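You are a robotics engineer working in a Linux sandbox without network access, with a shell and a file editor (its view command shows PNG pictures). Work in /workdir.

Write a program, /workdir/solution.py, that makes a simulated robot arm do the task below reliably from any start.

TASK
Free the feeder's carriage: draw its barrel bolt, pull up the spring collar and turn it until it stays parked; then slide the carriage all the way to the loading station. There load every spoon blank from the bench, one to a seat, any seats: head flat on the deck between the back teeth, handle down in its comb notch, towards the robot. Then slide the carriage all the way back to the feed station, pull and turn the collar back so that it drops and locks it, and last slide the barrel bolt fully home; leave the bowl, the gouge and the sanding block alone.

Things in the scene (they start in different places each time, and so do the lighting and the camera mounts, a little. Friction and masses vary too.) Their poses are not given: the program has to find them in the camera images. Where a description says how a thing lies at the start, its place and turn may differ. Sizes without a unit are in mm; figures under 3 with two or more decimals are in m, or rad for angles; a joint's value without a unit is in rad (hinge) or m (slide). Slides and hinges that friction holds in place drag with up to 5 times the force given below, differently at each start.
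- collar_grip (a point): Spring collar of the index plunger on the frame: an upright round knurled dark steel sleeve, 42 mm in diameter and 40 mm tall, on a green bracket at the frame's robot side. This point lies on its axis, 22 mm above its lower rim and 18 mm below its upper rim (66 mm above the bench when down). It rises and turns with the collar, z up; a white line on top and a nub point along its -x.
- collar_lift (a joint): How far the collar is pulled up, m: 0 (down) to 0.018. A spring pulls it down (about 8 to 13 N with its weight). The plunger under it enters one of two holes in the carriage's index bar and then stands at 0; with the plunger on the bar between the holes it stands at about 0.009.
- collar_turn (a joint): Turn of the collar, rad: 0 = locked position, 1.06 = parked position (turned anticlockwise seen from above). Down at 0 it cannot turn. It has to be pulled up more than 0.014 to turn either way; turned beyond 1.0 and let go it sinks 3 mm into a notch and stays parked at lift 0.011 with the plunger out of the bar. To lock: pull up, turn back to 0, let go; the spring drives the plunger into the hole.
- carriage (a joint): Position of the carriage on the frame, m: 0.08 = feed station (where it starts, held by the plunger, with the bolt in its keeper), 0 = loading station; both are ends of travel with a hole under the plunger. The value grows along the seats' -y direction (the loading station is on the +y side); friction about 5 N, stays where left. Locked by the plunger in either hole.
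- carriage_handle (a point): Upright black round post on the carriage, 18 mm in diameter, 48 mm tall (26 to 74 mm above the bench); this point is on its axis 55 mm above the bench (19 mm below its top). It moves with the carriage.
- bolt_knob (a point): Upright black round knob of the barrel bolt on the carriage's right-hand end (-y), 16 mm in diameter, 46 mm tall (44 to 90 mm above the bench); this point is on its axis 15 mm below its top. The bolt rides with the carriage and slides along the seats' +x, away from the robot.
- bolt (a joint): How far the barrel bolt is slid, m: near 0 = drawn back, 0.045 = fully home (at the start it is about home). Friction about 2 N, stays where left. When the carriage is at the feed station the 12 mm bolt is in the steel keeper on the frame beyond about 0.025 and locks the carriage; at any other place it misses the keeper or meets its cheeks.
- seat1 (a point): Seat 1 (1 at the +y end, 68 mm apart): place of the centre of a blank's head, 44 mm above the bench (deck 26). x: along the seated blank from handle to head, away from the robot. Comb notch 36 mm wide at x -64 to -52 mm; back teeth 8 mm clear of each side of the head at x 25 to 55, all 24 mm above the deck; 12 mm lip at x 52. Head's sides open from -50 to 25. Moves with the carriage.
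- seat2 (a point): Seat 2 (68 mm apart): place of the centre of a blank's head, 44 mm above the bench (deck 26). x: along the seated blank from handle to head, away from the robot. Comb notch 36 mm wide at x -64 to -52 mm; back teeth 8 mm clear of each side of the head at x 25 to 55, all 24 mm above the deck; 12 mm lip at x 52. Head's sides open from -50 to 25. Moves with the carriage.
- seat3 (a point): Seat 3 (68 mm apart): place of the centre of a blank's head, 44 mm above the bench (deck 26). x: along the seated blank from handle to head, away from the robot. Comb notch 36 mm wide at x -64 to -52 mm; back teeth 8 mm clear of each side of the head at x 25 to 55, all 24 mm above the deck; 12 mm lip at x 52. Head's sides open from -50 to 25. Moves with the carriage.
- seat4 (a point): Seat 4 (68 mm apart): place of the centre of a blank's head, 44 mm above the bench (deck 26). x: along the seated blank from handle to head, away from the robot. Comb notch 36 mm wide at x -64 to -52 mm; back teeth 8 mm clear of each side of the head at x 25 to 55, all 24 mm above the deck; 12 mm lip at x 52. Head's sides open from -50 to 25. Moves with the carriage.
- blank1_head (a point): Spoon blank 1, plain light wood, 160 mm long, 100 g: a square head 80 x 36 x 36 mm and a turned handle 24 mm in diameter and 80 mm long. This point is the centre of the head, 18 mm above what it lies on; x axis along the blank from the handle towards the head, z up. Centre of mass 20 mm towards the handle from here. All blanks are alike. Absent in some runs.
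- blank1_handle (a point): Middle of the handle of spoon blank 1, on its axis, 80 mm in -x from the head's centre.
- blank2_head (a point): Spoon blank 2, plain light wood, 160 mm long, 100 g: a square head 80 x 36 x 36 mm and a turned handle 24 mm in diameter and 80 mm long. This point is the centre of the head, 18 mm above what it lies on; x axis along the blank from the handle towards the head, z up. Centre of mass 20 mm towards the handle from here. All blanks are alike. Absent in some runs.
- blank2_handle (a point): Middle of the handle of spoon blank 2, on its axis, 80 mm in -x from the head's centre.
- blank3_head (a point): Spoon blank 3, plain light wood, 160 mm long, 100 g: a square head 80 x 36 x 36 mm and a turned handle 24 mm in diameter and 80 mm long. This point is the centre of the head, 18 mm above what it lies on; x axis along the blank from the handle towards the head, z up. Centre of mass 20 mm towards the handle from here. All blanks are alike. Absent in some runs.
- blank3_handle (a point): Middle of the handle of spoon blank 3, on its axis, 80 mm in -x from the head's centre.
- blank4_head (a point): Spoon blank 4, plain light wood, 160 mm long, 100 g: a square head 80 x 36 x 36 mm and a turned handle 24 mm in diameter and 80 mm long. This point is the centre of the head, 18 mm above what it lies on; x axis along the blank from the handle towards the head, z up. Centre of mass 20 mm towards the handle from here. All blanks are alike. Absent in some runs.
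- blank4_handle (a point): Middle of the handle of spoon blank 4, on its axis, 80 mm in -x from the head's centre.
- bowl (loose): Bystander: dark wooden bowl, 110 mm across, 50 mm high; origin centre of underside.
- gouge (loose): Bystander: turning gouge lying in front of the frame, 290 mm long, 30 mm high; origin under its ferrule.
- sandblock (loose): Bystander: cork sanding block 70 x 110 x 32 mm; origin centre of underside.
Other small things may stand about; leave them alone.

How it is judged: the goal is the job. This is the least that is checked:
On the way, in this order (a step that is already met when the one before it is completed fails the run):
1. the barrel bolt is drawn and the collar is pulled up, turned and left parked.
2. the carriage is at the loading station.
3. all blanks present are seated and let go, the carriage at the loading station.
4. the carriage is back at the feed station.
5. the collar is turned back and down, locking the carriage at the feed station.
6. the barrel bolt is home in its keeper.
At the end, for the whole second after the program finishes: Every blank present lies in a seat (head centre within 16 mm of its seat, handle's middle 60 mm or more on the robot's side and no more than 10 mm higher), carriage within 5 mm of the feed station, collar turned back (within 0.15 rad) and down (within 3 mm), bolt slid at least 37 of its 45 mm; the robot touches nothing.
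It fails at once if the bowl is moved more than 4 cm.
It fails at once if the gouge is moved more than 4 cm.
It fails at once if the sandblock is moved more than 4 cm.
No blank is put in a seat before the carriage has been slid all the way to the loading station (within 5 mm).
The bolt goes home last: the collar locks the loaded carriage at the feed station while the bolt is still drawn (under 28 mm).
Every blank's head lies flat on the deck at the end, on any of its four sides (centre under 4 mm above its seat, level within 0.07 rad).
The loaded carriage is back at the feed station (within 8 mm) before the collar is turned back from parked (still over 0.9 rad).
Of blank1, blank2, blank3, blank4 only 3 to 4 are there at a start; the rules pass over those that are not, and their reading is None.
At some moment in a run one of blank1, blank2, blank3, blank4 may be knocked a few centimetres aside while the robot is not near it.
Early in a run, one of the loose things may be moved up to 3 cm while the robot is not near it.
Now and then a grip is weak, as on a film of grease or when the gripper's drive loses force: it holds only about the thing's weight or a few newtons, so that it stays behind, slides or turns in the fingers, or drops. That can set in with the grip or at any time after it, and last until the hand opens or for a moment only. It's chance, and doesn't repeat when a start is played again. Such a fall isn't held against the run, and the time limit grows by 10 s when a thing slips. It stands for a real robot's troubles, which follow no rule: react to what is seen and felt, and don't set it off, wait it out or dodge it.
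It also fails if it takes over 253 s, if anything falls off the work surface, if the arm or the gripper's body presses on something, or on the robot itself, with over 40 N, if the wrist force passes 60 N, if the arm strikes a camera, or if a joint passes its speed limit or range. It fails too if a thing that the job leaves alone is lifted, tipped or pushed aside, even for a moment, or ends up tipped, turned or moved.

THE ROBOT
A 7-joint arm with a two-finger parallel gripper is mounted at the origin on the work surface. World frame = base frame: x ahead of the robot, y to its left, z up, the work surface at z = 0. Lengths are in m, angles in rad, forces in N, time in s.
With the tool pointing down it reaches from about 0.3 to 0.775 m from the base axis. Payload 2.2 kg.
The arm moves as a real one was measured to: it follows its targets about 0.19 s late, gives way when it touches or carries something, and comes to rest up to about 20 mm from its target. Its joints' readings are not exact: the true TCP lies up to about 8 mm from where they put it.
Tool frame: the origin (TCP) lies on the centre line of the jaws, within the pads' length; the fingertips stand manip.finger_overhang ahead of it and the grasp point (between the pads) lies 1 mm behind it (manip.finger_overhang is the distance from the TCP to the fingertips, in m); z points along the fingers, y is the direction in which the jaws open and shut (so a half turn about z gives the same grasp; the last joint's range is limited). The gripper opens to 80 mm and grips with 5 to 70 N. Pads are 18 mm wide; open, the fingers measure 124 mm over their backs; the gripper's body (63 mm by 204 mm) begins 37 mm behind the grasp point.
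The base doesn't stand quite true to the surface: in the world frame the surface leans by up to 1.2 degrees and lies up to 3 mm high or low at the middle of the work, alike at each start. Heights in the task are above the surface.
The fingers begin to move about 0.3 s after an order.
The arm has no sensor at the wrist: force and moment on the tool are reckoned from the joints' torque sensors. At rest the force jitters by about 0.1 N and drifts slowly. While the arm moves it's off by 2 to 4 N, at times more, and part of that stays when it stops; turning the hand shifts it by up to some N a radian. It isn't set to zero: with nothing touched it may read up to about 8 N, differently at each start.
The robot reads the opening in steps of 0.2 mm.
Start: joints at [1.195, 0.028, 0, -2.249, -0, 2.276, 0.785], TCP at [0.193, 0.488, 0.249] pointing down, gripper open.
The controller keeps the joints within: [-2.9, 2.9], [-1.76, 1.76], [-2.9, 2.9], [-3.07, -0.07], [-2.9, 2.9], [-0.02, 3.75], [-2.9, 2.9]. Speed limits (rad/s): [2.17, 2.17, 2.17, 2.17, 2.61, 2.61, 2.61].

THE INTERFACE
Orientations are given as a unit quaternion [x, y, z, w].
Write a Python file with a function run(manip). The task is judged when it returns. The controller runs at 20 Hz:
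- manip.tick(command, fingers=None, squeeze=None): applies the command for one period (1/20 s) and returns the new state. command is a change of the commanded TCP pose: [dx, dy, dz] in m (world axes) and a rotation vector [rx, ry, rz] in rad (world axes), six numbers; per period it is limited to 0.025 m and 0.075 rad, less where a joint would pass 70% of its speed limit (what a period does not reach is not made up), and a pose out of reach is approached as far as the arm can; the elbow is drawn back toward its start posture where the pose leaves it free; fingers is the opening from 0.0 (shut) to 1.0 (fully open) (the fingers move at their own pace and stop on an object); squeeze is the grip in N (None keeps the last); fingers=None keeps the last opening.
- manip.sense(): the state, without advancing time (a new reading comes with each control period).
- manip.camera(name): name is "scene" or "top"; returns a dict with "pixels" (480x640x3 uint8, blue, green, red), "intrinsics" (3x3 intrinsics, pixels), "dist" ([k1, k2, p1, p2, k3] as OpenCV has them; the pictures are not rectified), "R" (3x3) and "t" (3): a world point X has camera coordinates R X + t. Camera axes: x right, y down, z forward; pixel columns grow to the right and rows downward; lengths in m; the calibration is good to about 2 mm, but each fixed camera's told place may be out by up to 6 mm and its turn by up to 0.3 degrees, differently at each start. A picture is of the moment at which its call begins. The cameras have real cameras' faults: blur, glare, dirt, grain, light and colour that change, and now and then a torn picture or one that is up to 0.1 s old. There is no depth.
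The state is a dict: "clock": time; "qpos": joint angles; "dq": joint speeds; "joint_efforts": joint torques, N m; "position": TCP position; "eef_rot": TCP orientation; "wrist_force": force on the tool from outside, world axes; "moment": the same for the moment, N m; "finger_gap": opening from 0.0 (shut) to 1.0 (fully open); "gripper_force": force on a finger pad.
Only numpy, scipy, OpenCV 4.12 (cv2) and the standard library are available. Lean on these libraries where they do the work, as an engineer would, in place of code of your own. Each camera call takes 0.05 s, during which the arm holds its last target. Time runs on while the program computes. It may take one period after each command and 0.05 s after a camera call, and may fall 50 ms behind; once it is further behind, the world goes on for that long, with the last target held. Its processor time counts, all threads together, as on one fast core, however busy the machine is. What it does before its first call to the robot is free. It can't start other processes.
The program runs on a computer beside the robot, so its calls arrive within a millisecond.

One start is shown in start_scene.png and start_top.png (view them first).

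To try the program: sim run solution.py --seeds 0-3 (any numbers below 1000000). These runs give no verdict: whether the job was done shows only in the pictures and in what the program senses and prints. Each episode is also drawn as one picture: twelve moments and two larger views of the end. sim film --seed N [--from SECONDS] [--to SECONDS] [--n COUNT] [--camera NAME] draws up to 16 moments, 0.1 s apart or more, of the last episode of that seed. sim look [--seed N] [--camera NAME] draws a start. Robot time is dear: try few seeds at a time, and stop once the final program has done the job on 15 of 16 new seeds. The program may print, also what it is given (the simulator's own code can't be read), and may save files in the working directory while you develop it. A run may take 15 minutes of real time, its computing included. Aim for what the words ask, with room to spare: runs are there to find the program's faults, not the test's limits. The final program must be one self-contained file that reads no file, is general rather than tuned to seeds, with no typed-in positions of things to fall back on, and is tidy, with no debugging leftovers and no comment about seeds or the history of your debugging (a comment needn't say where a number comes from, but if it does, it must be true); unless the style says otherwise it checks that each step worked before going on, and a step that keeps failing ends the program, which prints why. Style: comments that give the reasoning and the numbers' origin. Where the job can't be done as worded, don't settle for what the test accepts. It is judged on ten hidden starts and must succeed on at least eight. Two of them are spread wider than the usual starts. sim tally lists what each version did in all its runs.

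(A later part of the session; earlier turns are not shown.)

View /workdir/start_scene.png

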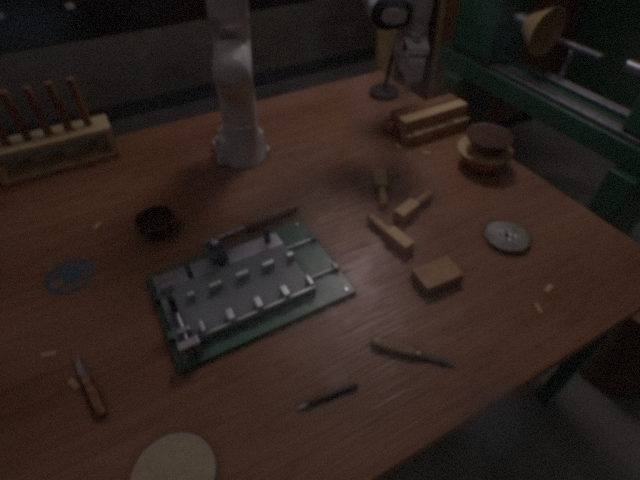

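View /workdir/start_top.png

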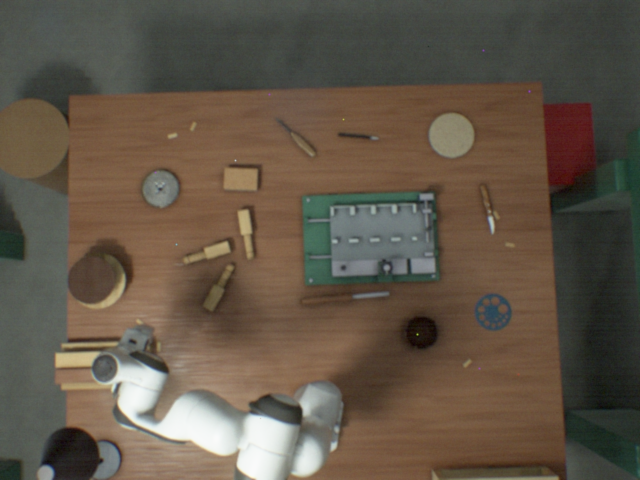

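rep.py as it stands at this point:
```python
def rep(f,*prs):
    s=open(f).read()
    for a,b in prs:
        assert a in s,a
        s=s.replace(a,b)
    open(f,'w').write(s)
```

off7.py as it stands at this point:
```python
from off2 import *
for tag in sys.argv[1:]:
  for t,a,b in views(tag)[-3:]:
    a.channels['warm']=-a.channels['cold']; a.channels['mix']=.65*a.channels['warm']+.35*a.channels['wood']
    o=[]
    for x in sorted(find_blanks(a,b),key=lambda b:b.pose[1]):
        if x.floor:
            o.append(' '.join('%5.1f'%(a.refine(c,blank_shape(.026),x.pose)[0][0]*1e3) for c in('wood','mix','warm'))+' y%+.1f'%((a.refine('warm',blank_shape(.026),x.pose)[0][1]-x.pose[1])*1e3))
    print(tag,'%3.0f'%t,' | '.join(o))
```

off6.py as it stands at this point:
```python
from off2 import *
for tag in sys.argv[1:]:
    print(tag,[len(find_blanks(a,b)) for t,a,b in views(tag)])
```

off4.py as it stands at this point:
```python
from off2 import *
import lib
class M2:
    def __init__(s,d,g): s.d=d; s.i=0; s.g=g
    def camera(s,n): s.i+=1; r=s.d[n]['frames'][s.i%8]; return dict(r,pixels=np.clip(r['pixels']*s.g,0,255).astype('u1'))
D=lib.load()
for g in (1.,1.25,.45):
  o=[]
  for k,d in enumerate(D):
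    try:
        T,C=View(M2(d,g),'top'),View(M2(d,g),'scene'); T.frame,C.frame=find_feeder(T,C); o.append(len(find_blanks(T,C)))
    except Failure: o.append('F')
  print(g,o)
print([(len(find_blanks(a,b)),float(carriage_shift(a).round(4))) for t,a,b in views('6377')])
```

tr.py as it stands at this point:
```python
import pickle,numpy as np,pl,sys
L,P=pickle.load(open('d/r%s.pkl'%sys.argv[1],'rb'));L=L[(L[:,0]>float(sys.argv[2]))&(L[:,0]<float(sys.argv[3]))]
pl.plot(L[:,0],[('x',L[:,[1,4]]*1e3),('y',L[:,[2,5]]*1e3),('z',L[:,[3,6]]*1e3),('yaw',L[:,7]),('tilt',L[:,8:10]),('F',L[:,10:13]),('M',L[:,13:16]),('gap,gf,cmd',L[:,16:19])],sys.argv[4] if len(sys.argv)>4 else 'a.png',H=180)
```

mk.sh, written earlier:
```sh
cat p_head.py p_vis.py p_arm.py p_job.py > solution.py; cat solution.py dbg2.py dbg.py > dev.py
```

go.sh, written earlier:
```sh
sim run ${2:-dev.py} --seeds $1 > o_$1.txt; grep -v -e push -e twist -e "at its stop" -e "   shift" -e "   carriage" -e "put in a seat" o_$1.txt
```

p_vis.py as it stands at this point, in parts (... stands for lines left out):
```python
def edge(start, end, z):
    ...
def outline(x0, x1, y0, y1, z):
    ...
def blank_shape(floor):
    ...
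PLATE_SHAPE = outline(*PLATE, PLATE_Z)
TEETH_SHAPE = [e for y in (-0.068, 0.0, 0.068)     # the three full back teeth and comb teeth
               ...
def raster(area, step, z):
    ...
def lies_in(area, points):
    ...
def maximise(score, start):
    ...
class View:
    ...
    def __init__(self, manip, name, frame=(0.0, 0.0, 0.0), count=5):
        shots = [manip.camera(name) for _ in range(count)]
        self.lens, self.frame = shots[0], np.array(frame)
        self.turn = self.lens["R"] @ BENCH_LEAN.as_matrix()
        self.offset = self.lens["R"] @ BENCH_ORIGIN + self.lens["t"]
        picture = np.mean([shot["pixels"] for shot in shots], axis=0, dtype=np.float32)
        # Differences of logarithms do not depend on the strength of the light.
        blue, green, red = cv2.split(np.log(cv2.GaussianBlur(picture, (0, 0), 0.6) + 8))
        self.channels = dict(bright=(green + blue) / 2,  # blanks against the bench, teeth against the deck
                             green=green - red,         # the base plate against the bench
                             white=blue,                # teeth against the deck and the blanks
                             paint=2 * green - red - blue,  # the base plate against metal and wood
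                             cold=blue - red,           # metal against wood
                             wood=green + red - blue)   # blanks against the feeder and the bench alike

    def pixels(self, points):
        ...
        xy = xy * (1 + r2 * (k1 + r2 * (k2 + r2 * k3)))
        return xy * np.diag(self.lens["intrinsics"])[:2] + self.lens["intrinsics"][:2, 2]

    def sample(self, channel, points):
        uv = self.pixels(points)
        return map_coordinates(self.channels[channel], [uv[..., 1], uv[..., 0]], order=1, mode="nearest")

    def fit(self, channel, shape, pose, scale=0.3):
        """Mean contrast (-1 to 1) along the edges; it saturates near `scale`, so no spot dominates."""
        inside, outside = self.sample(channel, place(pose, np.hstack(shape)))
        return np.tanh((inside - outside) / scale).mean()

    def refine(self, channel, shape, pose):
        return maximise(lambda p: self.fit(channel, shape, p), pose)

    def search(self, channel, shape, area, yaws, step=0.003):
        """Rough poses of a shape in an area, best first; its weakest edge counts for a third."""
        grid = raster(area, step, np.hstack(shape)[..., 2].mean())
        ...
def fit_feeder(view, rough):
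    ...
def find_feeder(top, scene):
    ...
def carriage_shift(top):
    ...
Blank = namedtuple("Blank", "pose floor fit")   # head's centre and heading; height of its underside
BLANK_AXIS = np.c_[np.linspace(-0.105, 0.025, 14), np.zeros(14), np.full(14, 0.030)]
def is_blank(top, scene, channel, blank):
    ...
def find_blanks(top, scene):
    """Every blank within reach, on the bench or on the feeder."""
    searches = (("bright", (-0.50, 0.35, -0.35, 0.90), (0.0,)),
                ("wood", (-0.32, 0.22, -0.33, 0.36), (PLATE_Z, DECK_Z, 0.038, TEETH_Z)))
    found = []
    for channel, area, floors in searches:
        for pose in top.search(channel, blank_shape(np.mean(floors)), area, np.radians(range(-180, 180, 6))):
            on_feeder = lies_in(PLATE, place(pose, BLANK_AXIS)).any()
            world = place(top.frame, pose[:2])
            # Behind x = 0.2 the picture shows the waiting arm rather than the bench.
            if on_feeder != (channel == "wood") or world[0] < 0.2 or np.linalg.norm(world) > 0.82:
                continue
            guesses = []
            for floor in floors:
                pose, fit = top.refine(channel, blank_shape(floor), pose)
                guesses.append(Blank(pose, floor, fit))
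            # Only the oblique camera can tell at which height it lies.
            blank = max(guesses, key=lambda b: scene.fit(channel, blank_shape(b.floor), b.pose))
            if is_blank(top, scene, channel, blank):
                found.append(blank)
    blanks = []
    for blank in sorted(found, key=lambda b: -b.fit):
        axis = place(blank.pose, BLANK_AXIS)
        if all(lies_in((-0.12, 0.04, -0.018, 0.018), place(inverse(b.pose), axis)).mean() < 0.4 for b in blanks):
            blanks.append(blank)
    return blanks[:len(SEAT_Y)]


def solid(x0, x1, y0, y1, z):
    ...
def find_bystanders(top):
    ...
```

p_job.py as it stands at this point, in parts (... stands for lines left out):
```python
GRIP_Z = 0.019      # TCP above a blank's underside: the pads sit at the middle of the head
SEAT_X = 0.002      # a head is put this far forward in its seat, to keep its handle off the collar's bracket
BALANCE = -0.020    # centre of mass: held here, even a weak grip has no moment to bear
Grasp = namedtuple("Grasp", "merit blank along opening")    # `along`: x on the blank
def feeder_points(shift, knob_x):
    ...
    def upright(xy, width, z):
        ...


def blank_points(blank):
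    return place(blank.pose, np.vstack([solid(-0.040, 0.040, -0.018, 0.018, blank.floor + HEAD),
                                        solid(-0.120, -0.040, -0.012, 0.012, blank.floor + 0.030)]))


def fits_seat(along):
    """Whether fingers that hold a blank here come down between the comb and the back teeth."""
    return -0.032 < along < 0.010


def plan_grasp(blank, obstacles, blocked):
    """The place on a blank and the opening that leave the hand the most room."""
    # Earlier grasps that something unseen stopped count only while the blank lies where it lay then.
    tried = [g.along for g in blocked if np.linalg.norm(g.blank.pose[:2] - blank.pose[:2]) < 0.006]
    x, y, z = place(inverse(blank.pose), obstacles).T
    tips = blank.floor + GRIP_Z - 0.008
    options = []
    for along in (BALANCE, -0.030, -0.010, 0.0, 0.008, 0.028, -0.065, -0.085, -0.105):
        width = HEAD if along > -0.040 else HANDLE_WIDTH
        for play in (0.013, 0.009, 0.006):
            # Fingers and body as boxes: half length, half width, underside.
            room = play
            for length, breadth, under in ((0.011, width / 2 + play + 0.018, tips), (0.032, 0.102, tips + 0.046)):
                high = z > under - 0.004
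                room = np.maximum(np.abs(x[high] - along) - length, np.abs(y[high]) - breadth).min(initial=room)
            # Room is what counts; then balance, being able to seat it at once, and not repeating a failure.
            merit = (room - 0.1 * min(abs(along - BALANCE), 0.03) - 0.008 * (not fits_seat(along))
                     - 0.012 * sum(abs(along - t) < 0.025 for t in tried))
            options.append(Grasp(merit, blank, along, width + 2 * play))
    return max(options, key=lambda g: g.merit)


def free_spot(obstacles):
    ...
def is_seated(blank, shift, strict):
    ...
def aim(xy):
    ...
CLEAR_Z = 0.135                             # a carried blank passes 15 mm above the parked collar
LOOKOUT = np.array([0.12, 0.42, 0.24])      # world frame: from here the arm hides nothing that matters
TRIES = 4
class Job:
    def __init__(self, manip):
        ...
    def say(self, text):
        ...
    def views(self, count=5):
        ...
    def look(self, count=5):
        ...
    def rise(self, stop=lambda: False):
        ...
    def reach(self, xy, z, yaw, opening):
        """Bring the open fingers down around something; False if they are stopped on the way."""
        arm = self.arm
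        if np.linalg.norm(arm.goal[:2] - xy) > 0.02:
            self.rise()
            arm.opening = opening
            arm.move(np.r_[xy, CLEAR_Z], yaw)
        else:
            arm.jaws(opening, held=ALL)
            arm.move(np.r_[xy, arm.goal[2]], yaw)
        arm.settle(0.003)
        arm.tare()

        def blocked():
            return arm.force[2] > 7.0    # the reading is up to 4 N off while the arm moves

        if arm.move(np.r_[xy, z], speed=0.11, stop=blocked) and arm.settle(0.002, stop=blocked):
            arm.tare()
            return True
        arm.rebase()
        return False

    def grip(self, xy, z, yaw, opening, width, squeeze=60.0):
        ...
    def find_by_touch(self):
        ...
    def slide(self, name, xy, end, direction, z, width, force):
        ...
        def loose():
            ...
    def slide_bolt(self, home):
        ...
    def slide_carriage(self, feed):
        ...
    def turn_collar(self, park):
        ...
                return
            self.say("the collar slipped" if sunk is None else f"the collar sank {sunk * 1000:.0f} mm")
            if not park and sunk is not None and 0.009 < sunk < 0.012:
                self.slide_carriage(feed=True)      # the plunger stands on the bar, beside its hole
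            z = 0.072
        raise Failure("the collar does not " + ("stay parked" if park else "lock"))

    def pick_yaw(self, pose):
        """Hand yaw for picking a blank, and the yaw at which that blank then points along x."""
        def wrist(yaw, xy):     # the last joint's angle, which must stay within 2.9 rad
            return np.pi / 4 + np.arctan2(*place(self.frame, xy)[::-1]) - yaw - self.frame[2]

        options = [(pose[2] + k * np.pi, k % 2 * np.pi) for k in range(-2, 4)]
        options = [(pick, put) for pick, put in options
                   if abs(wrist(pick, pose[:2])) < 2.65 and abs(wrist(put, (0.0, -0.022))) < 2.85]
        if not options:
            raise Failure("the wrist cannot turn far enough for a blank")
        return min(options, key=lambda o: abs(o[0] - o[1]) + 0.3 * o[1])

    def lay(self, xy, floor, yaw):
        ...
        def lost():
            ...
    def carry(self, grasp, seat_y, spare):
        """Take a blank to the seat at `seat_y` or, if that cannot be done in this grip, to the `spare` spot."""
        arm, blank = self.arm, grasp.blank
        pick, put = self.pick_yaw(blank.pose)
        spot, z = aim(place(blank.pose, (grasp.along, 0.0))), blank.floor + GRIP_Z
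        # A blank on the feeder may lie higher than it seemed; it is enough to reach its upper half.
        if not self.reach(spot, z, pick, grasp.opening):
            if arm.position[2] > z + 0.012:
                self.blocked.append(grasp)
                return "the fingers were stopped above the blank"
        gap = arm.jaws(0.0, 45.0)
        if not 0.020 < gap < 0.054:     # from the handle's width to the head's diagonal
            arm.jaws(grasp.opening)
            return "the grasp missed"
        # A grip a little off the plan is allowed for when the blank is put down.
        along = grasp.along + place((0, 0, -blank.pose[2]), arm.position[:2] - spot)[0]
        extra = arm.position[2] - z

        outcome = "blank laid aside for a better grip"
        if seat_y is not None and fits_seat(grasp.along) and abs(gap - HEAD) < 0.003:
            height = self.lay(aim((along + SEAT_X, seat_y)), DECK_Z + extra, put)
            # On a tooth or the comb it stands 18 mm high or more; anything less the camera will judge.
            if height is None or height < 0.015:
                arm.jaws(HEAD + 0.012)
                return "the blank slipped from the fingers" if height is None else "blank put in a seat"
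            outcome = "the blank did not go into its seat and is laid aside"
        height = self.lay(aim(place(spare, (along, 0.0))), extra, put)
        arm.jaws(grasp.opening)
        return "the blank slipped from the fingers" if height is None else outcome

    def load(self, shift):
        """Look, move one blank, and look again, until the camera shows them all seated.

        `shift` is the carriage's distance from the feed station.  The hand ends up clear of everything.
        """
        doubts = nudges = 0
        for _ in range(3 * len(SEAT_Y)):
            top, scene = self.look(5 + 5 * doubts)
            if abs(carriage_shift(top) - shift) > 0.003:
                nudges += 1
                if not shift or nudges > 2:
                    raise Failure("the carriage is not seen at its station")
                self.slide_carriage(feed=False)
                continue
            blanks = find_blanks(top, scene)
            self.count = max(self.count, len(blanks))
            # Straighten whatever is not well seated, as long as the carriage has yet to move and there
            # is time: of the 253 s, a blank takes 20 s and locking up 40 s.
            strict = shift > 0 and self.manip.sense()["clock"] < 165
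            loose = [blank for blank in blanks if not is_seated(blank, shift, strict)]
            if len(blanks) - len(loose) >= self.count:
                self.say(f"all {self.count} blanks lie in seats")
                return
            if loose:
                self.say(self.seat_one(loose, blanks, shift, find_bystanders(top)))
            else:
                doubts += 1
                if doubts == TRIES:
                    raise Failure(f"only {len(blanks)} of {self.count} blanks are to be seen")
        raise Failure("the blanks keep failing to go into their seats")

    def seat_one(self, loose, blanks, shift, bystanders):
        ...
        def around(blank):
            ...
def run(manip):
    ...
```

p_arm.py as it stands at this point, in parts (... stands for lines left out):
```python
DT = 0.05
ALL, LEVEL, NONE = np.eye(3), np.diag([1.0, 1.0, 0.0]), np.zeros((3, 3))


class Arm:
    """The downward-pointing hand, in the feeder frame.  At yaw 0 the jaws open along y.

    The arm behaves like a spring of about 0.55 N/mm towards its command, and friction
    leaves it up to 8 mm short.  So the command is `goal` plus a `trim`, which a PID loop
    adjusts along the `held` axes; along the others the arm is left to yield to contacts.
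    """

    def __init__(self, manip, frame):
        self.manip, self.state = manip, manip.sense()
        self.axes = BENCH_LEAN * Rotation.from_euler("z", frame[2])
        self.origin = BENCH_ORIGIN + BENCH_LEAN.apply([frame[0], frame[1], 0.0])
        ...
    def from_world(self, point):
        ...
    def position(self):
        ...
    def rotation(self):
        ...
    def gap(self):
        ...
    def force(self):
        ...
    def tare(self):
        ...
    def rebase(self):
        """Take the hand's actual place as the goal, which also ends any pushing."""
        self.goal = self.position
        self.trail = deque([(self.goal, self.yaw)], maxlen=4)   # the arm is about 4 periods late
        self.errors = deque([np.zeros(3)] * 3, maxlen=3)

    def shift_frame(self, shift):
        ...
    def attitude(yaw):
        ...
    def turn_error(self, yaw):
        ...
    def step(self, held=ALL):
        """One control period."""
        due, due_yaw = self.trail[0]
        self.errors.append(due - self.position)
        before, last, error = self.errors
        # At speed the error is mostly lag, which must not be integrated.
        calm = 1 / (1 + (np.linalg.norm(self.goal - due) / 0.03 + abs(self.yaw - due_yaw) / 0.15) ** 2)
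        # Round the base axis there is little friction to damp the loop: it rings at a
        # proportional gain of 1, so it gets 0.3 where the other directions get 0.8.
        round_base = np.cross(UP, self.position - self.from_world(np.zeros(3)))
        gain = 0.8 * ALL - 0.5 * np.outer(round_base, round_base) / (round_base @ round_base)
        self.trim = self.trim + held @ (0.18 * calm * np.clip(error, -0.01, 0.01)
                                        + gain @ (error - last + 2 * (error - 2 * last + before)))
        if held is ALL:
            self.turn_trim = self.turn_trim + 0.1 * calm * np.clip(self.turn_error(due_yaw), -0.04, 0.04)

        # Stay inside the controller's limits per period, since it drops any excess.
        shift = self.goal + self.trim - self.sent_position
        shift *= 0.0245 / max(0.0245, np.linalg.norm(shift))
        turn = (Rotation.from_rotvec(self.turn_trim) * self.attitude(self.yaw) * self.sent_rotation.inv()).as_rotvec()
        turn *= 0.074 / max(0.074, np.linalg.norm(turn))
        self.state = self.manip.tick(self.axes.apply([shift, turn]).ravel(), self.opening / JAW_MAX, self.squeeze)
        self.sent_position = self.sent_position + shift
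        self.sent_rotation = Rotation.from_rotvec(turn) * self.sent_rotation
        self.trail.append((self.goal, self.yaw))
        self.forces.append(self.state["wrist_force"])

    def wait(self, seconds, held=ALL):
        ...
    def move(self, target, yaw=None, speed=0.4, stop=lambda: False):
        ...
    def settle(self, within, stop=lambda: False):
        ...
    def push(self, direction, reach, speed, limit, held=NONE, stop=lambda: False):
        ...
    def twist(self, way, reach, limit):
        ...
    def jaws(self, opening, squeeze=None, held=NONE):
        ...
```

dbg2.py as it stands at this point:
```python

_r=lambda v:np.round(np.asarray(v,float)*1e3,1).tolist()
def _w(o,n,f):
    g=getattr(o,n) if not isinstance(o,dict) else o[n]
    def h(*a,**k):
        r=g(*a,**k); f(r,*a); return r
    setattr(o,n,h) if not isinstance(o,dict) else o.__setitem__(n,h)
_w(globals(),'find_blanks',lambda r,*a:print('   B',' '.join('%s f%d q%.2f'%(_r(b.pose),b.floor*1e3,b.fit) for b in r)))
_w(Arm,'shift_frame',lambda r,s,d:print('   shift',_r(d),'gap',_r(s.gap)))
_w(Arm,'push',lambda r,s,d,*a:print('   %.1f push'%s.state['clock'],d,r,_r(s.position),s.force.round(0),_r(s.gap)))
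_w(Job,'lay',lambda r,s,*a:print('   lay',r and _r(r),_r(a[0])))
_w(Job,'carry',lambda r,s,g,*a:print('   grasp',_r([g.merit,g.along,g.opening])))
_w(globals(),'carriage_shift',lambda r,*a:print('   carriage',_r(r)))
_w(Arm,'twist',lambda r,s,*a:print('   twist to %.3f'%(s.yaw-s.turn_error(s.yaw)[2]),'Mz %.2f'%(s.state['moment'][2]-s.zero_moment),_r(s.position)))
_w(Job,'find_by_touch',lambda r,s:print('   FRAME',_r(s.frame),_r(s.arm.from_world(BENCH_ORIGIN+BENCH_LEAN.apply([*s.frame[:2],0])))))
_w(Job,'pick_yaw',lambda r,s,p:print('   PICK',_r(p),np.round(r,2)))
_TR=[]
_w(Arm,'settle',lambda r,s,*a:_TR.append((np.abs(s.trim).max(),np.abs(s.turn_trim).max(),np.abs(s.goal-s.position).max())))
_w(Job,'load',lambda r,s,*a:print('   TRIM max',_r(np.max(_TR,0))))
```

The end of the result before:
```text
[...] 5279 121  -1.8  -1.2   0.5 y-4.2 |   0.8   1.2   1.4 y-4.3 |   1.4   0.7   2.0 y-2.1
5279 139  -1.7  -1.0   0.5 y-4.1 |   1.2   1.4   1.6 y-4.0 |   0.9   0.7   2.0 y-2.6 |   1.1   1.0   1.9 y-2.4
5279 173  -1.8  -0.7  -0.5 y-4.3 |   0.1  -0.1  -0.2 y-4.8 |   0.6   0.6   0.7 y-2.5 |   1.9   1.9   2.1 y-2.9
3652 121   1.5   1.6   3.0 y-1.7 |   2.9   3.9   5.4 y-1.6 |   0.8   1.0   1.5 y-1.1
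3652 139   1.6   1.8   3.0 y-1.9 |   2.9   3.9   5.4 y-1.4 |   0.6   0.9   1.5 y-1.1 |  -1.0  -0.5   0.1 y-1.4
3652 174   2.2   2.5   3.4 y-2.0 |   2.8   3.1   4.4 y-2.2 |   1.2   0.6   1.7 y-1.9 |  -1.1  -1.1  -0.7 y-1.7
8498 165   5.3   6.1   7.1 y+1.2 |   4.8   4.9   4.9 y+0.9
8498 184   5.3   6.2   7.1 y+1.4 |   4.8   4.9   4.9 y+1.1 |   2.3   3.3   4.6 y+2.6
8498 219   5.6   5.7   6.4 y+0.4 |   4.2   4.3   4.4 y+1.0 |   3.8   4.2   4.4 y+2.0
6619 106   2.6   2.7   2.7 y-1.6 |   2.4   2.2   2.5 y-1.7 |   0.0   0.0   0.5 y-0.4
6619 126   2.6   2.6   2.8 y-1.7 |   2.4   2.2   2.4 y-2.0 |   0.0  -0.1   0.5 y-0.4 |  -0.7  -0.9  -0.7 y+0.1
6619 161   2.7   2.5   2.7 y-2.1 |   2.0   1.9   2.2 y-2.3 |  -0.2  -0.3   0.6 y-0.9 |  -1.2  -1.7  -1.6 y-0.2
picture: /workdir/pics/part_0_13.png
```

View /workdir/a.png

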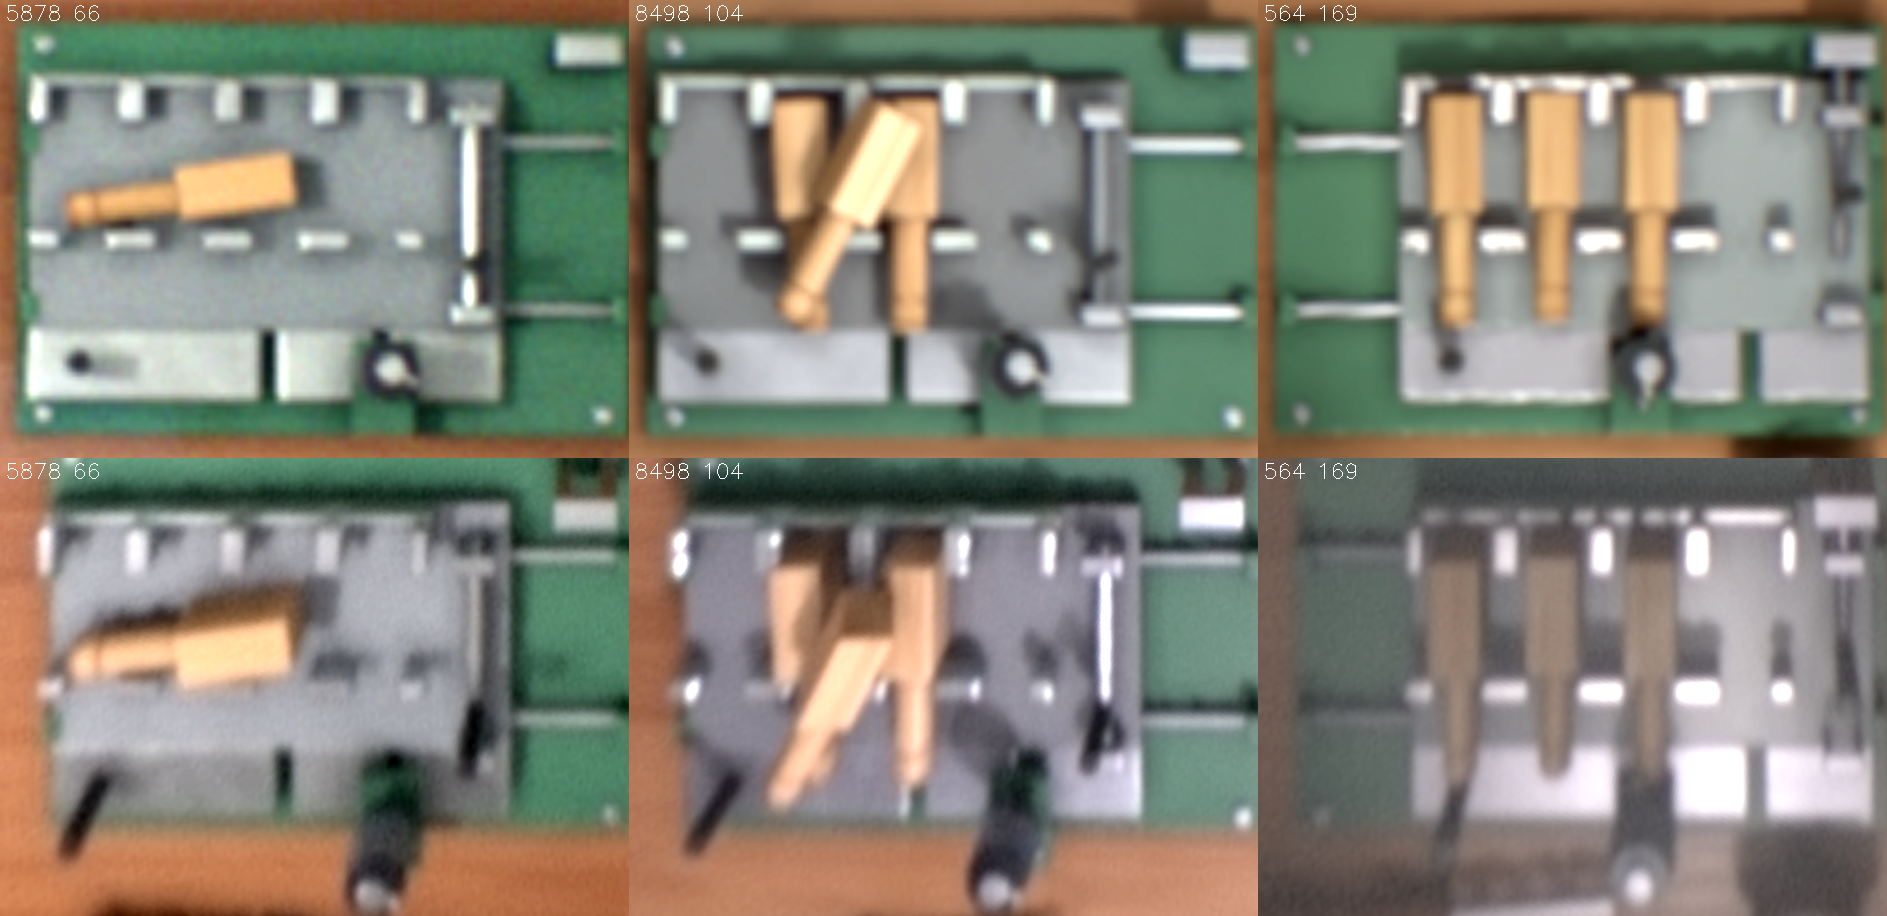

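```bash
cd /workdir; python3 - <<'E'
from rep import rep
rep('p_vis.py',("""            guesses = []
""","""            # Only the two ends fix it lengthwise, and a light edge nearby, such as the lip, can catch one.
            pose, _ = top.refine(channel, blank_shape(np.mean(floors)), pose)
            pose = max((compose(pose, (x, 0.0, 0.0)) for x in np.arange(-0.014, 0.015, 0.002)),
                       key=lambda p: top.fit(channel, blank_shape(np.mean(floors)), p))
            guesses = []
"""),("wood=green + red - blue)   #","wood=0.7 * green + red - blue)  #"))
s=open('p_vis.py').read()
s=s.replace("""        for pose in top.search(channel, blank_shape(np.mean(floors)), area""","""        shape = blank_shape(np.mean(floors))
        for pose in top.search(channel, shape, area""").replace("channel, blank_shape(np.mean(floors)), p","channel, shape, p")
open('p_vis.py','w').write(s)
rep('p_job.py',("""            if loose:
                self.say(self.seat_one(loose, blanks, shift, find_bystanders(top)))""","""            if loose:
                # A blank dropped on top of others hides them, so fall back on where they were last seen.
                if len(blanks) == self.count:
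                    seated = [blank for blank in blanks if is_seated(blank, shift, strict)]
                else:
                    blanks += [b for b in seated if all(np.linalg.norm(b.pose - o.pose) > 0.1 or
                                                        np.linalg.norm((b.pose - o.pose)[:2]) > 0.02 for o in blanks)]
                self.say(self.seat_one(loose, blanks, shift, find_bystanders(top)))"""),("doubts = nudges = 0","seated, doubts, nudges = [], 0, 0"))
rep('p_job.py',("""if all(np.linalg.norm(b.pose - o.pose) > 0.1 or
                                                        np.linalg.norm((b.pose - o.pose)[:2]) > 0.02 for o in blanks)]""","""if not any(same_place(b, other, 0.015) for other in blanks)]"""),
("np.linalg.norm(g.blank.pose[:2] - blank.pose[:2]) < 0.006]","same_place(g.blank, blank, 0.006)]"),
("def fits_seat(",'''def same_place(one, other, within):
    return np.linalg.norm(place(one.pose, BLANK_AXIS) - place(other.pose, BLANK_AXIS), axis=1).mean() < within


def fits_seat('''))
E
sh mk.sh; python3 off7.py 564 441 5279; python3 off6.py 5279 5642 6377 9220 564 3721 6619 8498 5878 441;python3 off4.py; python3 tr.py 5878 66 92 b.png
```

View /workdir/b.png

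```text
564 135   2.1   3.4   4.5 y+0.6 |   6.5   6.7   6.9 y+0.2 |   2.1   2.4   2.8 y+0.7
564 169   3.4   3.6   3.7 y+1.0 |   4.0   5.3   5.5 y+0.6 |   2.5   4.0   4.4 y+1.2
564 187   3.5   3.6   3.7 y+1.0 |  -3.8  -3.4  -2.5 y+0.4 |   2.5   3.9   4.3 y+1.3
441 124  -4.6  -4.5  -4.4 y+1.5 |   1.2   1.7   2.0 y+1.9 |  -0.8  -0.7  -0.7 y+2.7
441 143  -4.6  -4.5  -4.4 y+1.2 |   1.1   1.7   1.9 y+1.7 |  -0.8  -0.7  -0.7 y+2.7 |   5.8   6.3   8.1 y+1.3
441 179  -7.8  -7.0  -6.4 y-1.4 |  -0.2   0.1   1.2 y-0.0 |  -0.5  -0.4  -0.3 y+0.9 |   5.6   5.7   5.7 y+0.4
5279 121  -1.5  -1.1   0.5 y-4.0 |   0.8   1.3   1.4 y-4.1 |   0.7   0.7   2.0 y-1.9
5279 139  -1.4  -0.8   0.5 y-4.0 |   1.0   1.4   1.6 y-3.9 |   0.7   0.8   2.0 y-2.4 |   0.9   1.0   1.9 y-2.2
5279 173  -1.2  -0.6  -0.5 y-4.3 |  -0.0  -0.2  -0.2 y-4.5 |   0.5   0.6   0.7 y-2.4 |   1.8   1.9   2.1 y-2.7
5279 [4, 4, 4, 4, 4, 4, 4, 4]
5642 [3, 3, 3, 3, 3, 3, 3, 3]
6377 [4, 4, 4, 4, 4, 4, 4]
9220 [4, 4, 4, 4, 4, 4, 4]
564 [3, 3, 3, 3, 3, 3, 3, 3, 3]
3721 [3, 3, 3, 3, 3, 3, 3, 3]
6619 [4, 4, 4, 4, 4, 4, 4]
8498 [3, 3, 3, 3, 1, 3, 3, 3, 3, 3]
5878 [3, 3, 3, 3, 3, 3, 3, 3, 3]
441 [4, 4, 4, 4, 4, 4, 4]
1.0 [4, 4, 4, 4, 3, 3, 3, 4, 3, 4, 4, 4, 4, 3]
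1.25 [4, 4, 4, 4, 3, 3, 3, 4, 3, 4, 4, 4, 4, 3]
0.45 [4, 4, 4, 4, 3, 3, 3, 4, 3, 4, 4, 4, 4, 3]
[(4, 0.001), (4, 0.081), (4, 0.081), (4, 0.0805), (4, 0.08), (4, 0.08), (4, 0.0005)]
```

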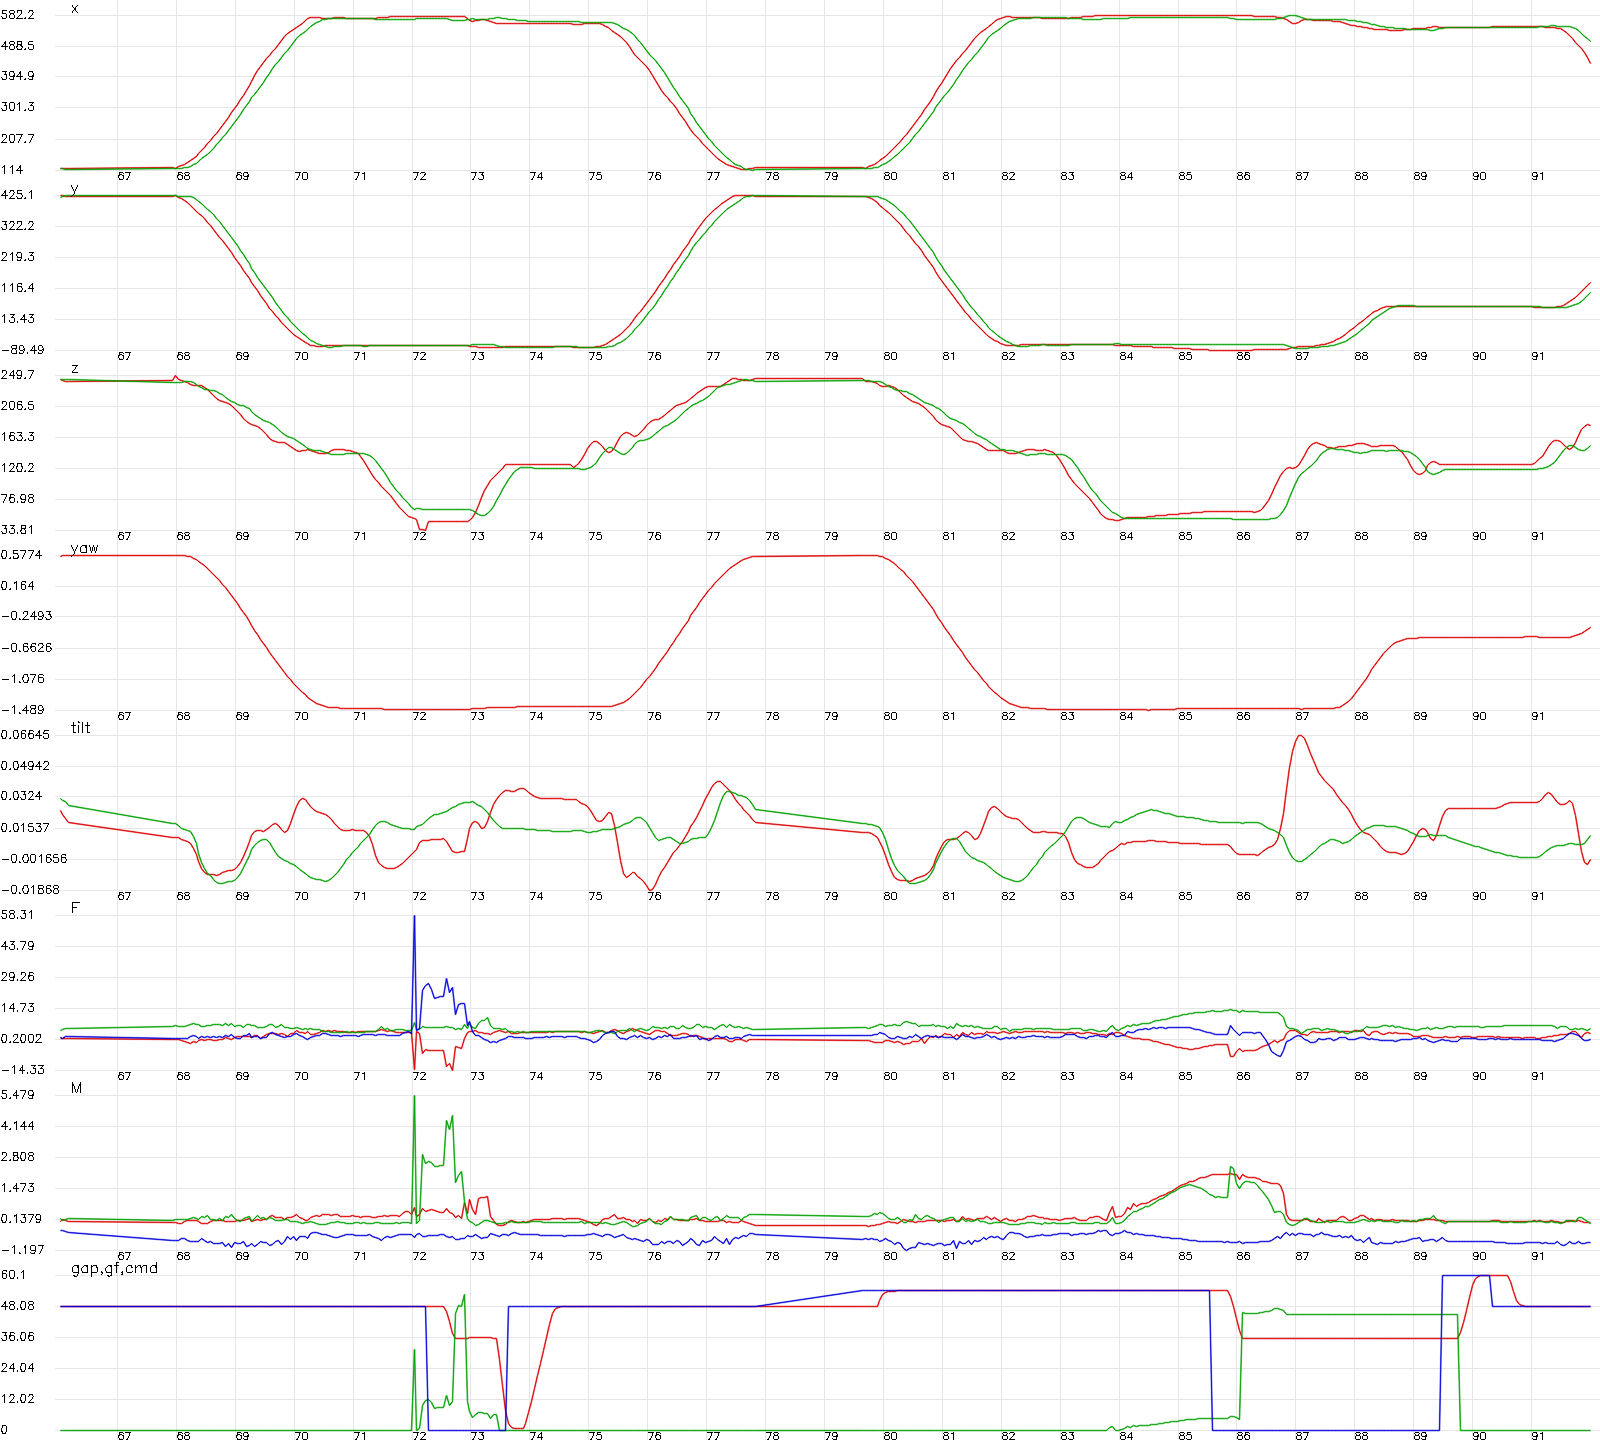

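```bash
cd /workdir; python3 - <<'E'
from rep import rep
rep('p_arm.py',("        self.errors = deque([np.zeros(3)] * 3, maxlen=3)\n","        self.error = np.zeros(3)\n"),
("""        self.errors.append(due - self.position)
        before, last, error = self.errors
""","""        last, self.error = self.error, due - self.position
"""),("""        self.trim = self.trim + held @ (0.18 * calm * np.clip(error, -0.01, 0.01)
                                        + gain @ (error - last + 2 * (error - 2 * last + before)))
""","""        quick = held @ gain @ (self.error + 0.1 * (self.error - last) / DT)
        self.trim = self.trim + 0.18 * calm * held @ np.clip(self.error, -0.01, 0.01)
"""),("self.goal + self.trim - self.sent","self.goal + self.trim + quick - self.sent"),
("""So the command is `goal` plus a `trim`, which a PID loop
    adjusts along the `held` axes; along the others the arm is left to yield to contacts.""","""So along the `held` axes a PID loop adds to the `goal`
    (`trim` is its integral); along the others the arm is left to yield to contacts."""))
s=open('p_job.py').read(); i=s.index('    def pick_yaw'); j=s.index('    def lay(')
s=s[:i]+'''    def pick_yaw(self, pose, seat_y):
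        """Hand yaws for picking a blank and for pointing it along x, and whether the latter serves at the seat."""
        def wrist(yaw, xy):     # the last joint's angle, which must stay within 2.9 rad
            return abs(np.pi / 4 + np.arctan2(*place(self.frame, xy)[::-1]) - yaw - self.frame[2])

        options = [(pose[2] + k * np.pi, k % 2 * np.pi) for k in range(-2, 4)]
        options = [(pick, put, seat_y is not None and wrist(put, (0.0, seat_y)) < 2.83)
                   for pick, put in options if wrist(pick, pose[:2]) < 2.7]
        # The least turning, with a leaning to yaw 0, at which the collar was measured.
        return min(options, key=lambda o: (not o[2], abs(o[0] - o[1]) + 0.3 * o[1]))

'''+s[j:]
open('p_job.py','w').write(s)
rep('p_job.py',("pick, put = self.pick_yaw(blank.pose)","pick, put, direct = self.pick_yaw(blank.pose, seat_y)"),("if seat_y is not None and fits_seat","if direct and fits_seat"),
("""        if arm.move(np.r_[xy, z], speed=0.11, stop=blocked) and arm.settle(0.002, stop=blocked):""",
"""        # Slowly over the last 35 mm, where a fingertip can land on something.
        if (arm.move(np.r_[xy, min(z + 0.035, arm.goal[2])], speed=0.15, stop=blocked)
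                and arm.move(np.r_[xy, z], speed=0.06, stop=blocked) and arm.settle(0.002, stop=blocked)):"""))
rep('dbg2.py',("lambda r,s,p:","lambda r,s,p,y:"))
E
sh mk.sh; cat > q7.py <<'E'
import pickle,glob,numpy as np
for f in glob.glob('d/r*.pkl'):
    try: L,_=pickle.load(open(f,'rb'))
    except Exception: continue
    est=np.unwrap(np.pi/4+np.arctan2(L[:,5],L[:,4])-np.unwrap(L[:,7])); low=L[:,6]<.06
    print(f,L[:,26].min().round(2),L[:,26].max().round(2),np.abs(est-L[:,26])[low].max().round(3) if low.any() else '')
E
python3 q7.py; sh go.sh 100-103
```

```text
d/r5642.pkl -2.5 2.69 0.113
d/r441.pkl -2.14 1.7 0.096
d/r8498.pkl -2.55 1.83 0.098
d/r9220.pkl -2.81 1.84 0.073
d/r564.pkl -0.87 2.02 0.114
d/r5279.pkl -2.6 1.69 0.089
d/r3652.pkl -0.77 1.83 0.099
d/r3721.pkl -1.86 1.82 0.105
d/r6619.pkl -1.8 1.85 0.086
d/r6377.pkl -2.2 2.24 0.092
d/r5878.pkl -2.48 2.09 0.106
seed 100: ran (164.43 s, 11.53 s of it while the program computed)
  peaks (forces smoothed over 0.04 s; joint_speed as a share of its limit): {'wrist_N': 35.08, 'joint_speed': 0.66}
  printed:
       B [-130.7, 532.4, 675.5] f0 q0.83 [-235.6, 394.9, 2474.9] f0 q0.74 [-196.8, 565.2, 557.8] f0 q0.73
       FRAME [621.4, -216.4, -56.5] [-3.3, 0.2, 0.0]
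     34.0 s  the collar is parked
       B [-129.6, 532.9, 681.9] f0 q0.84 [-165.3, 578.7, 586.7] f0 q0.76 [-235.4, 394.3, 2480.8] f0 q0.72
       PICK [-235.4, 394.3, 2480.8] [2.48 0.   1.  ]
       lay 0.7 [-20.3, 46.8]
       grasp [13.0, -20.0, 62.0]
       B [3.4, 46.0, -1.2] f26 q0.87 [-129.1, 533.2, 681.4] f0 q0.84 [-165.5, 578.7, 587.5] f0 q0.76
       PICK [-129.1, 533.2, 681.4] [0.68 0.   1.  ]
       lay -1.8 [-185.9, 384.1]
       grasp [0.5, -105.0, 50.0]
     83.8 s  blank laid aside for a better grip
       B [3.4, 45.9, -1.5] f26 q0.87 [-75.3, 380.9, -5.4] f0 q0.78 [-165.7, 578.6, 589.1] f0 q0.76
       PICK [-75.3, 380.9, -5.4] [-0.01  0.    1.  ]
       lay 0.4 [-19.6, 115.4]
       grasp [13.0, -20.0, 62.0]
       B [7.3, 114.6, 5.8] f26 q0.87 [3.4, 46.0, -1.3] f26 q0.87 [-165.7, 578.6, 588.2] f0 q0.76
       PICK [-165.7, 578.6, 588.2] [0.59 0.   1.  ]
       lay -0.2 [-19.2, 184.1]
       grasp [13.0, -20.0, 62.0]
       B [5.7, 182.9, 11.2] f26 q0.88 [3.4, 46.0, -1.1] f26 q0.87 [7.2, 114.6, 5.5] f26 q0.87
    127.4 s  all 3 blanks lie in seats
       TRIM max [8.4, 46.9, 3.0]
    148.7 s  the collar is down
       B [2.5, -33.8, 4.0] f26 q0.88 [5.0, 103.2, 18.4] f26 q0.87 [6.4, 34.8, 10.5] f26 q0.86
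    162.9 s  all 3 blanks lie in seats
       TRIM max [8.4, 46.9, 3.0]
    162.9 s  done
    TAG 7387 t=160.9
seed 101: ran (160.07 s, 11.42 s of it while the program computed)
  peaks (forces smoothed over 0.04 s; joint_speed as a share of its limit): {'wrist_N': 34.86, 'joint_speed': 0.61}
  printed:
       B [32.1, 315.9, -734.4] f0 q0.76 [-109.9, 419.0, -2054.7] f0 q0.74 [-239.7, 302.6, 2877.5] f0 q0.73 [-251.7, 498.4, 1531.7] f0 q0.64
       FRAME [623.5, -84.3, 11.6] [0.2, 0.7, -0.0]
     33.3 s  the collar is parked
       B [32.2, 315.9, -734.1] f0 q0.76 [-239.7, 302.6, 2877.5] f0 q0.73 [-151.9, 403.0, -1871.7] f0 q0.69 [-251.7, 498.4, 1532.0] f0 q0.64
       PICK [32.2, 315.9, -734.1] [-0.73  0.    1.  ]
       lay 0.3 [-19.8, -21.9]
       grasp [13.0, -20.0, 62.0]
       B [4.0, -21.1, 17.1] f26 q0.87 [-239.7, 302.6, 2877.3] f0 q0.73 [-151.9, 403.0, -1871.4] f0 q0.69 [-251.7, 498.4, 1532.1] f0 q0.64
       PICK [-239.7, 302.6, 2877.3] [2.88 0.   1.  ]
       lay 0.2 [-20.9, 46.8]
       grasp [13.0, -20.0, 62.0]
       B [3.5, 46.3, -0.9] f26 q0.88 [4.1, -21.0, 17.6] f26 q0.87 [-151.9, 403.0, -1871.6] f0 q0.69 [-251.7, 498.5, 1531.6] f0 q0.64
       PICK [-151.9, 403.0, -1871.6] [1.27 3.14 1.  ]
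       lay -0.3 [-20.5, 115.4]
       grasp [13.0, -20.0, 62.0]
       B [3.5, 46.3, -0.9] f26 q0.88 [0.2, 114.8, 14.3] f26 q0.88 [4.1, -21.0, 17.9] f26 q0.87 [-251.7, 498.4, 1531.7] f0 q0.64
       PICK [-251.7, 498.4, 1531.7] [1.53 0.   1.  ]
       lay -0.5 [-19.3, 184.1]
       grasp [13.0, -20.0, 62.0]
       B [3.5, 46.3, -0.8] f26 q0.88 [0.3, 114.9, 14.8] f26 q0.87 [4.1, -21.0, 18.2] f26 q0.87 [6.8, 183.4, 11.4] f26 q0.86
    124.9 s  all 4 blanks lie in seats
       TRIM max [8.4, 46.7, 2.9]
    144.6 s  the collar is down
       B [3.4, -33.2, -1.3] f26 q0.88 [0.3, 35.0, 13.1] f26 q0.88 [6.7, 102.9, 16.9] f26 q0.86 [5.7, -101.0, 15.6] f26 q0.85
    158.5 s  all 4 blanks lie in seats
       TRIM max [8.4, 46.7, 2.9]
    158.5 s  done
    TAG 5679 t=156.5
seed 102: ran (181.9 s, 13.15 s of it while the program computed)
  peaks (forces smoothed over 0.04 s; joint_speed as a share of its limit): {'wrist_N': 35.8, 'joint_speed': 0.7}
  printed:
       B [-127.0, 414.1, 1809.9] f0 q0.74 [-61.9, 590.4, -614.3] f0 q0.74 [16.5, 320.6, -1390.1] f0 q0.73 [-316.5, 489.6, -2158.8] f0 q0.71
       FRAME [628.7, -201.2, -21.8] [-0.8, 6.4, -0.0]
     34.0 s  the collar is parked
       B [-127.1, 414.2, 1809.7] f0 q0.75 [-62.0, 590.4, -614.0] f0 q0.74 [49.8, 348.6, -1547.0] f0 q0.72 [-316.5, 489.7, -2161.3] f0 q0.70
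       PICK [-127.1, 414.2, 1809.7] [1.81 0.   1.  ]
       lay 0.7 [-19.6, -21.9]
       grasp [13.0, -20.0, 62.0]
       B [3.7, -21.8, 4.3] f26 q0.84 [-62.0, 590.4, -614.1] f0 q0.74 [49.6, 348.5, -1548.7] f0 q0.71 [-316.5, 489.8, -2161.7] f0 q0.70
       PICK [-62.0, 590.4, -614.1] [-0.61  0.    1.  ]
       lay 0.4 [-19.4, 46.8]
       grasp [13.0, -20.0, 62.0]
       B [10.1, 46.6, 6.4] f26 q0.84 [3.6, -21.7, 4.3] f26 q0.84 [49.8, 348.6, -1546.9] f0 q0.72 [-316.5, 489.7, -2161.6] f0 q0.70
       PICK [10.1, 46.6, 6.4] [0.01 0.   1.  ]
       lay -0.2 [-20.5, 46.8]
       grasp [6.0, -20.0, 48.0]
       B [3.6, 46.5, 1.3] f26 q0.86 [3.6, -21.7, 3.8] f26 q0.84 [49.6, 348.6, -1548.6] f0 q0.71 [-316.5, 489.7, -2161.4] f0 q0.70
       PICK [49.6, 348.6, -1548.6] [-1.55  0.    1.  ]
       lay -0.0 [-19.8, 115.4]
       grasp [13.0, -20.0, 62.0]
       B [3.6, 46.5, 0.7] f26 q0.86 [5.0, 114.9, 6.8] f26 q0.85 [3.6, -21.7, 3.8] f26 q0.84 [-316.5, 489.7, -2161.3] f0 q0.70
       PICK [-316.5, 489.7, -2161.3] [0.98 3.14 1.  ]
       lay -0.3 [-21.3, 184.1]
       grasp [13.0, -20.0, 62.0]
       B [3.6, 46.5, 0.8] f26 q0.86 [1.7, 183.0, 8.8] f26 q0.85 [5.0, 114.9, 6.4] f26 q0.85 [3.7, -21.7, 4.0] f26 q0.84
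    145.2 s  all 4 blanks lie in seats
       TRIM max [9.9, 46.9, 3.0]
    166.0 s  the collar is down
       B [1.2, 102.9, 16.6] f26 q0.86 [4.9, 34.9, 17.4] f26 q0.84 [2.7, -33.8, 5.2] f26 q0.84 [3.5, -102.3, 5.1] f26 q0.79
    180.3 s  all 4 blanks lie in seats
       TRIM max [9.9, 46.9, 3.0]
    180.3 s  done
    TAG 1055 t=178.2
seed 103: ran (184.99 s, 12.99 s of it while the program computed)
  peaks (forces smoothed over 0.04 s; joint_speed as a share of its limit): {'wrist_N': 37.37, 'joint_speed': 0.7}
  printed:
       B [-228.6, 578.1, -1881.4] f0 q0.81 [-111.0, 419.4, -1070.1] f0 q0.81 [-22.1, 523.3, 3139.9] f0 q0.80 [5.1, 625.2, 35.7] f0 q0.70
       FRAME [576.1, -225.3, 43.9] [0.0, 8.1, -0.0]
     34.5 s  the collar is parked
       B [-12.7, 483.8, 2961.4] f0 q0.83 [-110.5, 419.4, -1071.8] f0 q0.74 [4.5, 625.1, 50.5] f0 q0.72 [-227.4, 577.7, -1883.0] f0 q0.63
       PICK [-12.7, 483.8, 2961.4] [2.96 0.   1.  ]
       lay 7.3 [-20.2, -21.9]
       grasp [13.0, -20.0, 62.0]
       B [-3.6, -22.0, 47.1] f26 q0.85 [-110.7, 419.3, -1073.1] f0 q0.75 [4.3, 625.0, 48.6] f0 q0.73 [-227.6, 577.8, -1886.5] f0 q0.63
       PICK [-3.6, -22.0, 47.1] [0.05 0.   1.  ]
       lay -0.2 [-20.4, -21.9]
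       grasp [13.0, -20.0, 62.0]
       B [3.6, -22.8, -5.5] f26 q0.84 [-110.6, 419.3, -1072.8] f0 q0.75 [4.3, 625.0, 48.3] f0 q0.73 [-227.7, 577.8, -1887.3] f0 q0.63
       PICK [-110.6, 419.3, -1072.8] [-1.07  0.    1.  ]
       lay 0.8 [-19.7, 46.8]
       grasp [13.0, -20.0, 62.0]
       B [2.7, 45.4, 6.9] f26 q0.85 [3.6, -22.7, -4.4] f26 q0.84 [4.5, 625.1, 49.7] f0 q0.72 [-227.7, 577.7, -1885.9] f0 q0.63
       PICK [4.5, 625.1, 49.7] [0.05 0.   1.  ]
       lay 0.0 [-19.7, 115.4]
       grasp [13.0, -20.0, 62.0]
       B [2.7, 45.5, 7.0] f26 q0.86 [3.6, -22.7, -4.4] f26 q0.84 [6.8, 113.7, 11.2] f26 q0.84 [-227.7, 577.5, -1885.8] f0 q0.63
       PICK [-227.7, 577.5, -1885.8] [1.26 3.14 1.  ]
       lay -0.2 [-20.8, 184.1]
       grasp [13.0, -20.0, 62.0]
       B [0.4, 181.6, 0.9] f26 q0.87 [2.8, 45.5, 7.0] f26 q0.86 [3.6, -22.7, -4.2] f26 q0.84 [6.8, 113.7, 10.7] f26 q0.84
    148.4 s  all 4 blanks lie in seats
       TRIM max [8.5, 47.0, 3.0]
    169.1 s  the collar is down
       B [1.9, -34.2, 11.4] f26 q0.86 [0.9, 102.1, 13.7] f26 q0.85 [5.5, -102.6, -1.8] f26 q0.84 [6.1, 33.8, 13.4] f26 q0.83
    183.3 s  all 4 blanks lie in seats
       TRIM max [8.5, 47.0, 3.0]
    183.3 s  done
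    TAG 4853 t=181.4
seed 100 drawn, picture: /workdir/pics/film_43_100.png
seed 101 drawn, picture: /workdir/pics/film_43_101.png
seed 102 drawn, picture: /workdir/pics/film_43_102.png
seed 103 drawn, picture: /workdir/pics/film_43_103.png
4 run
```

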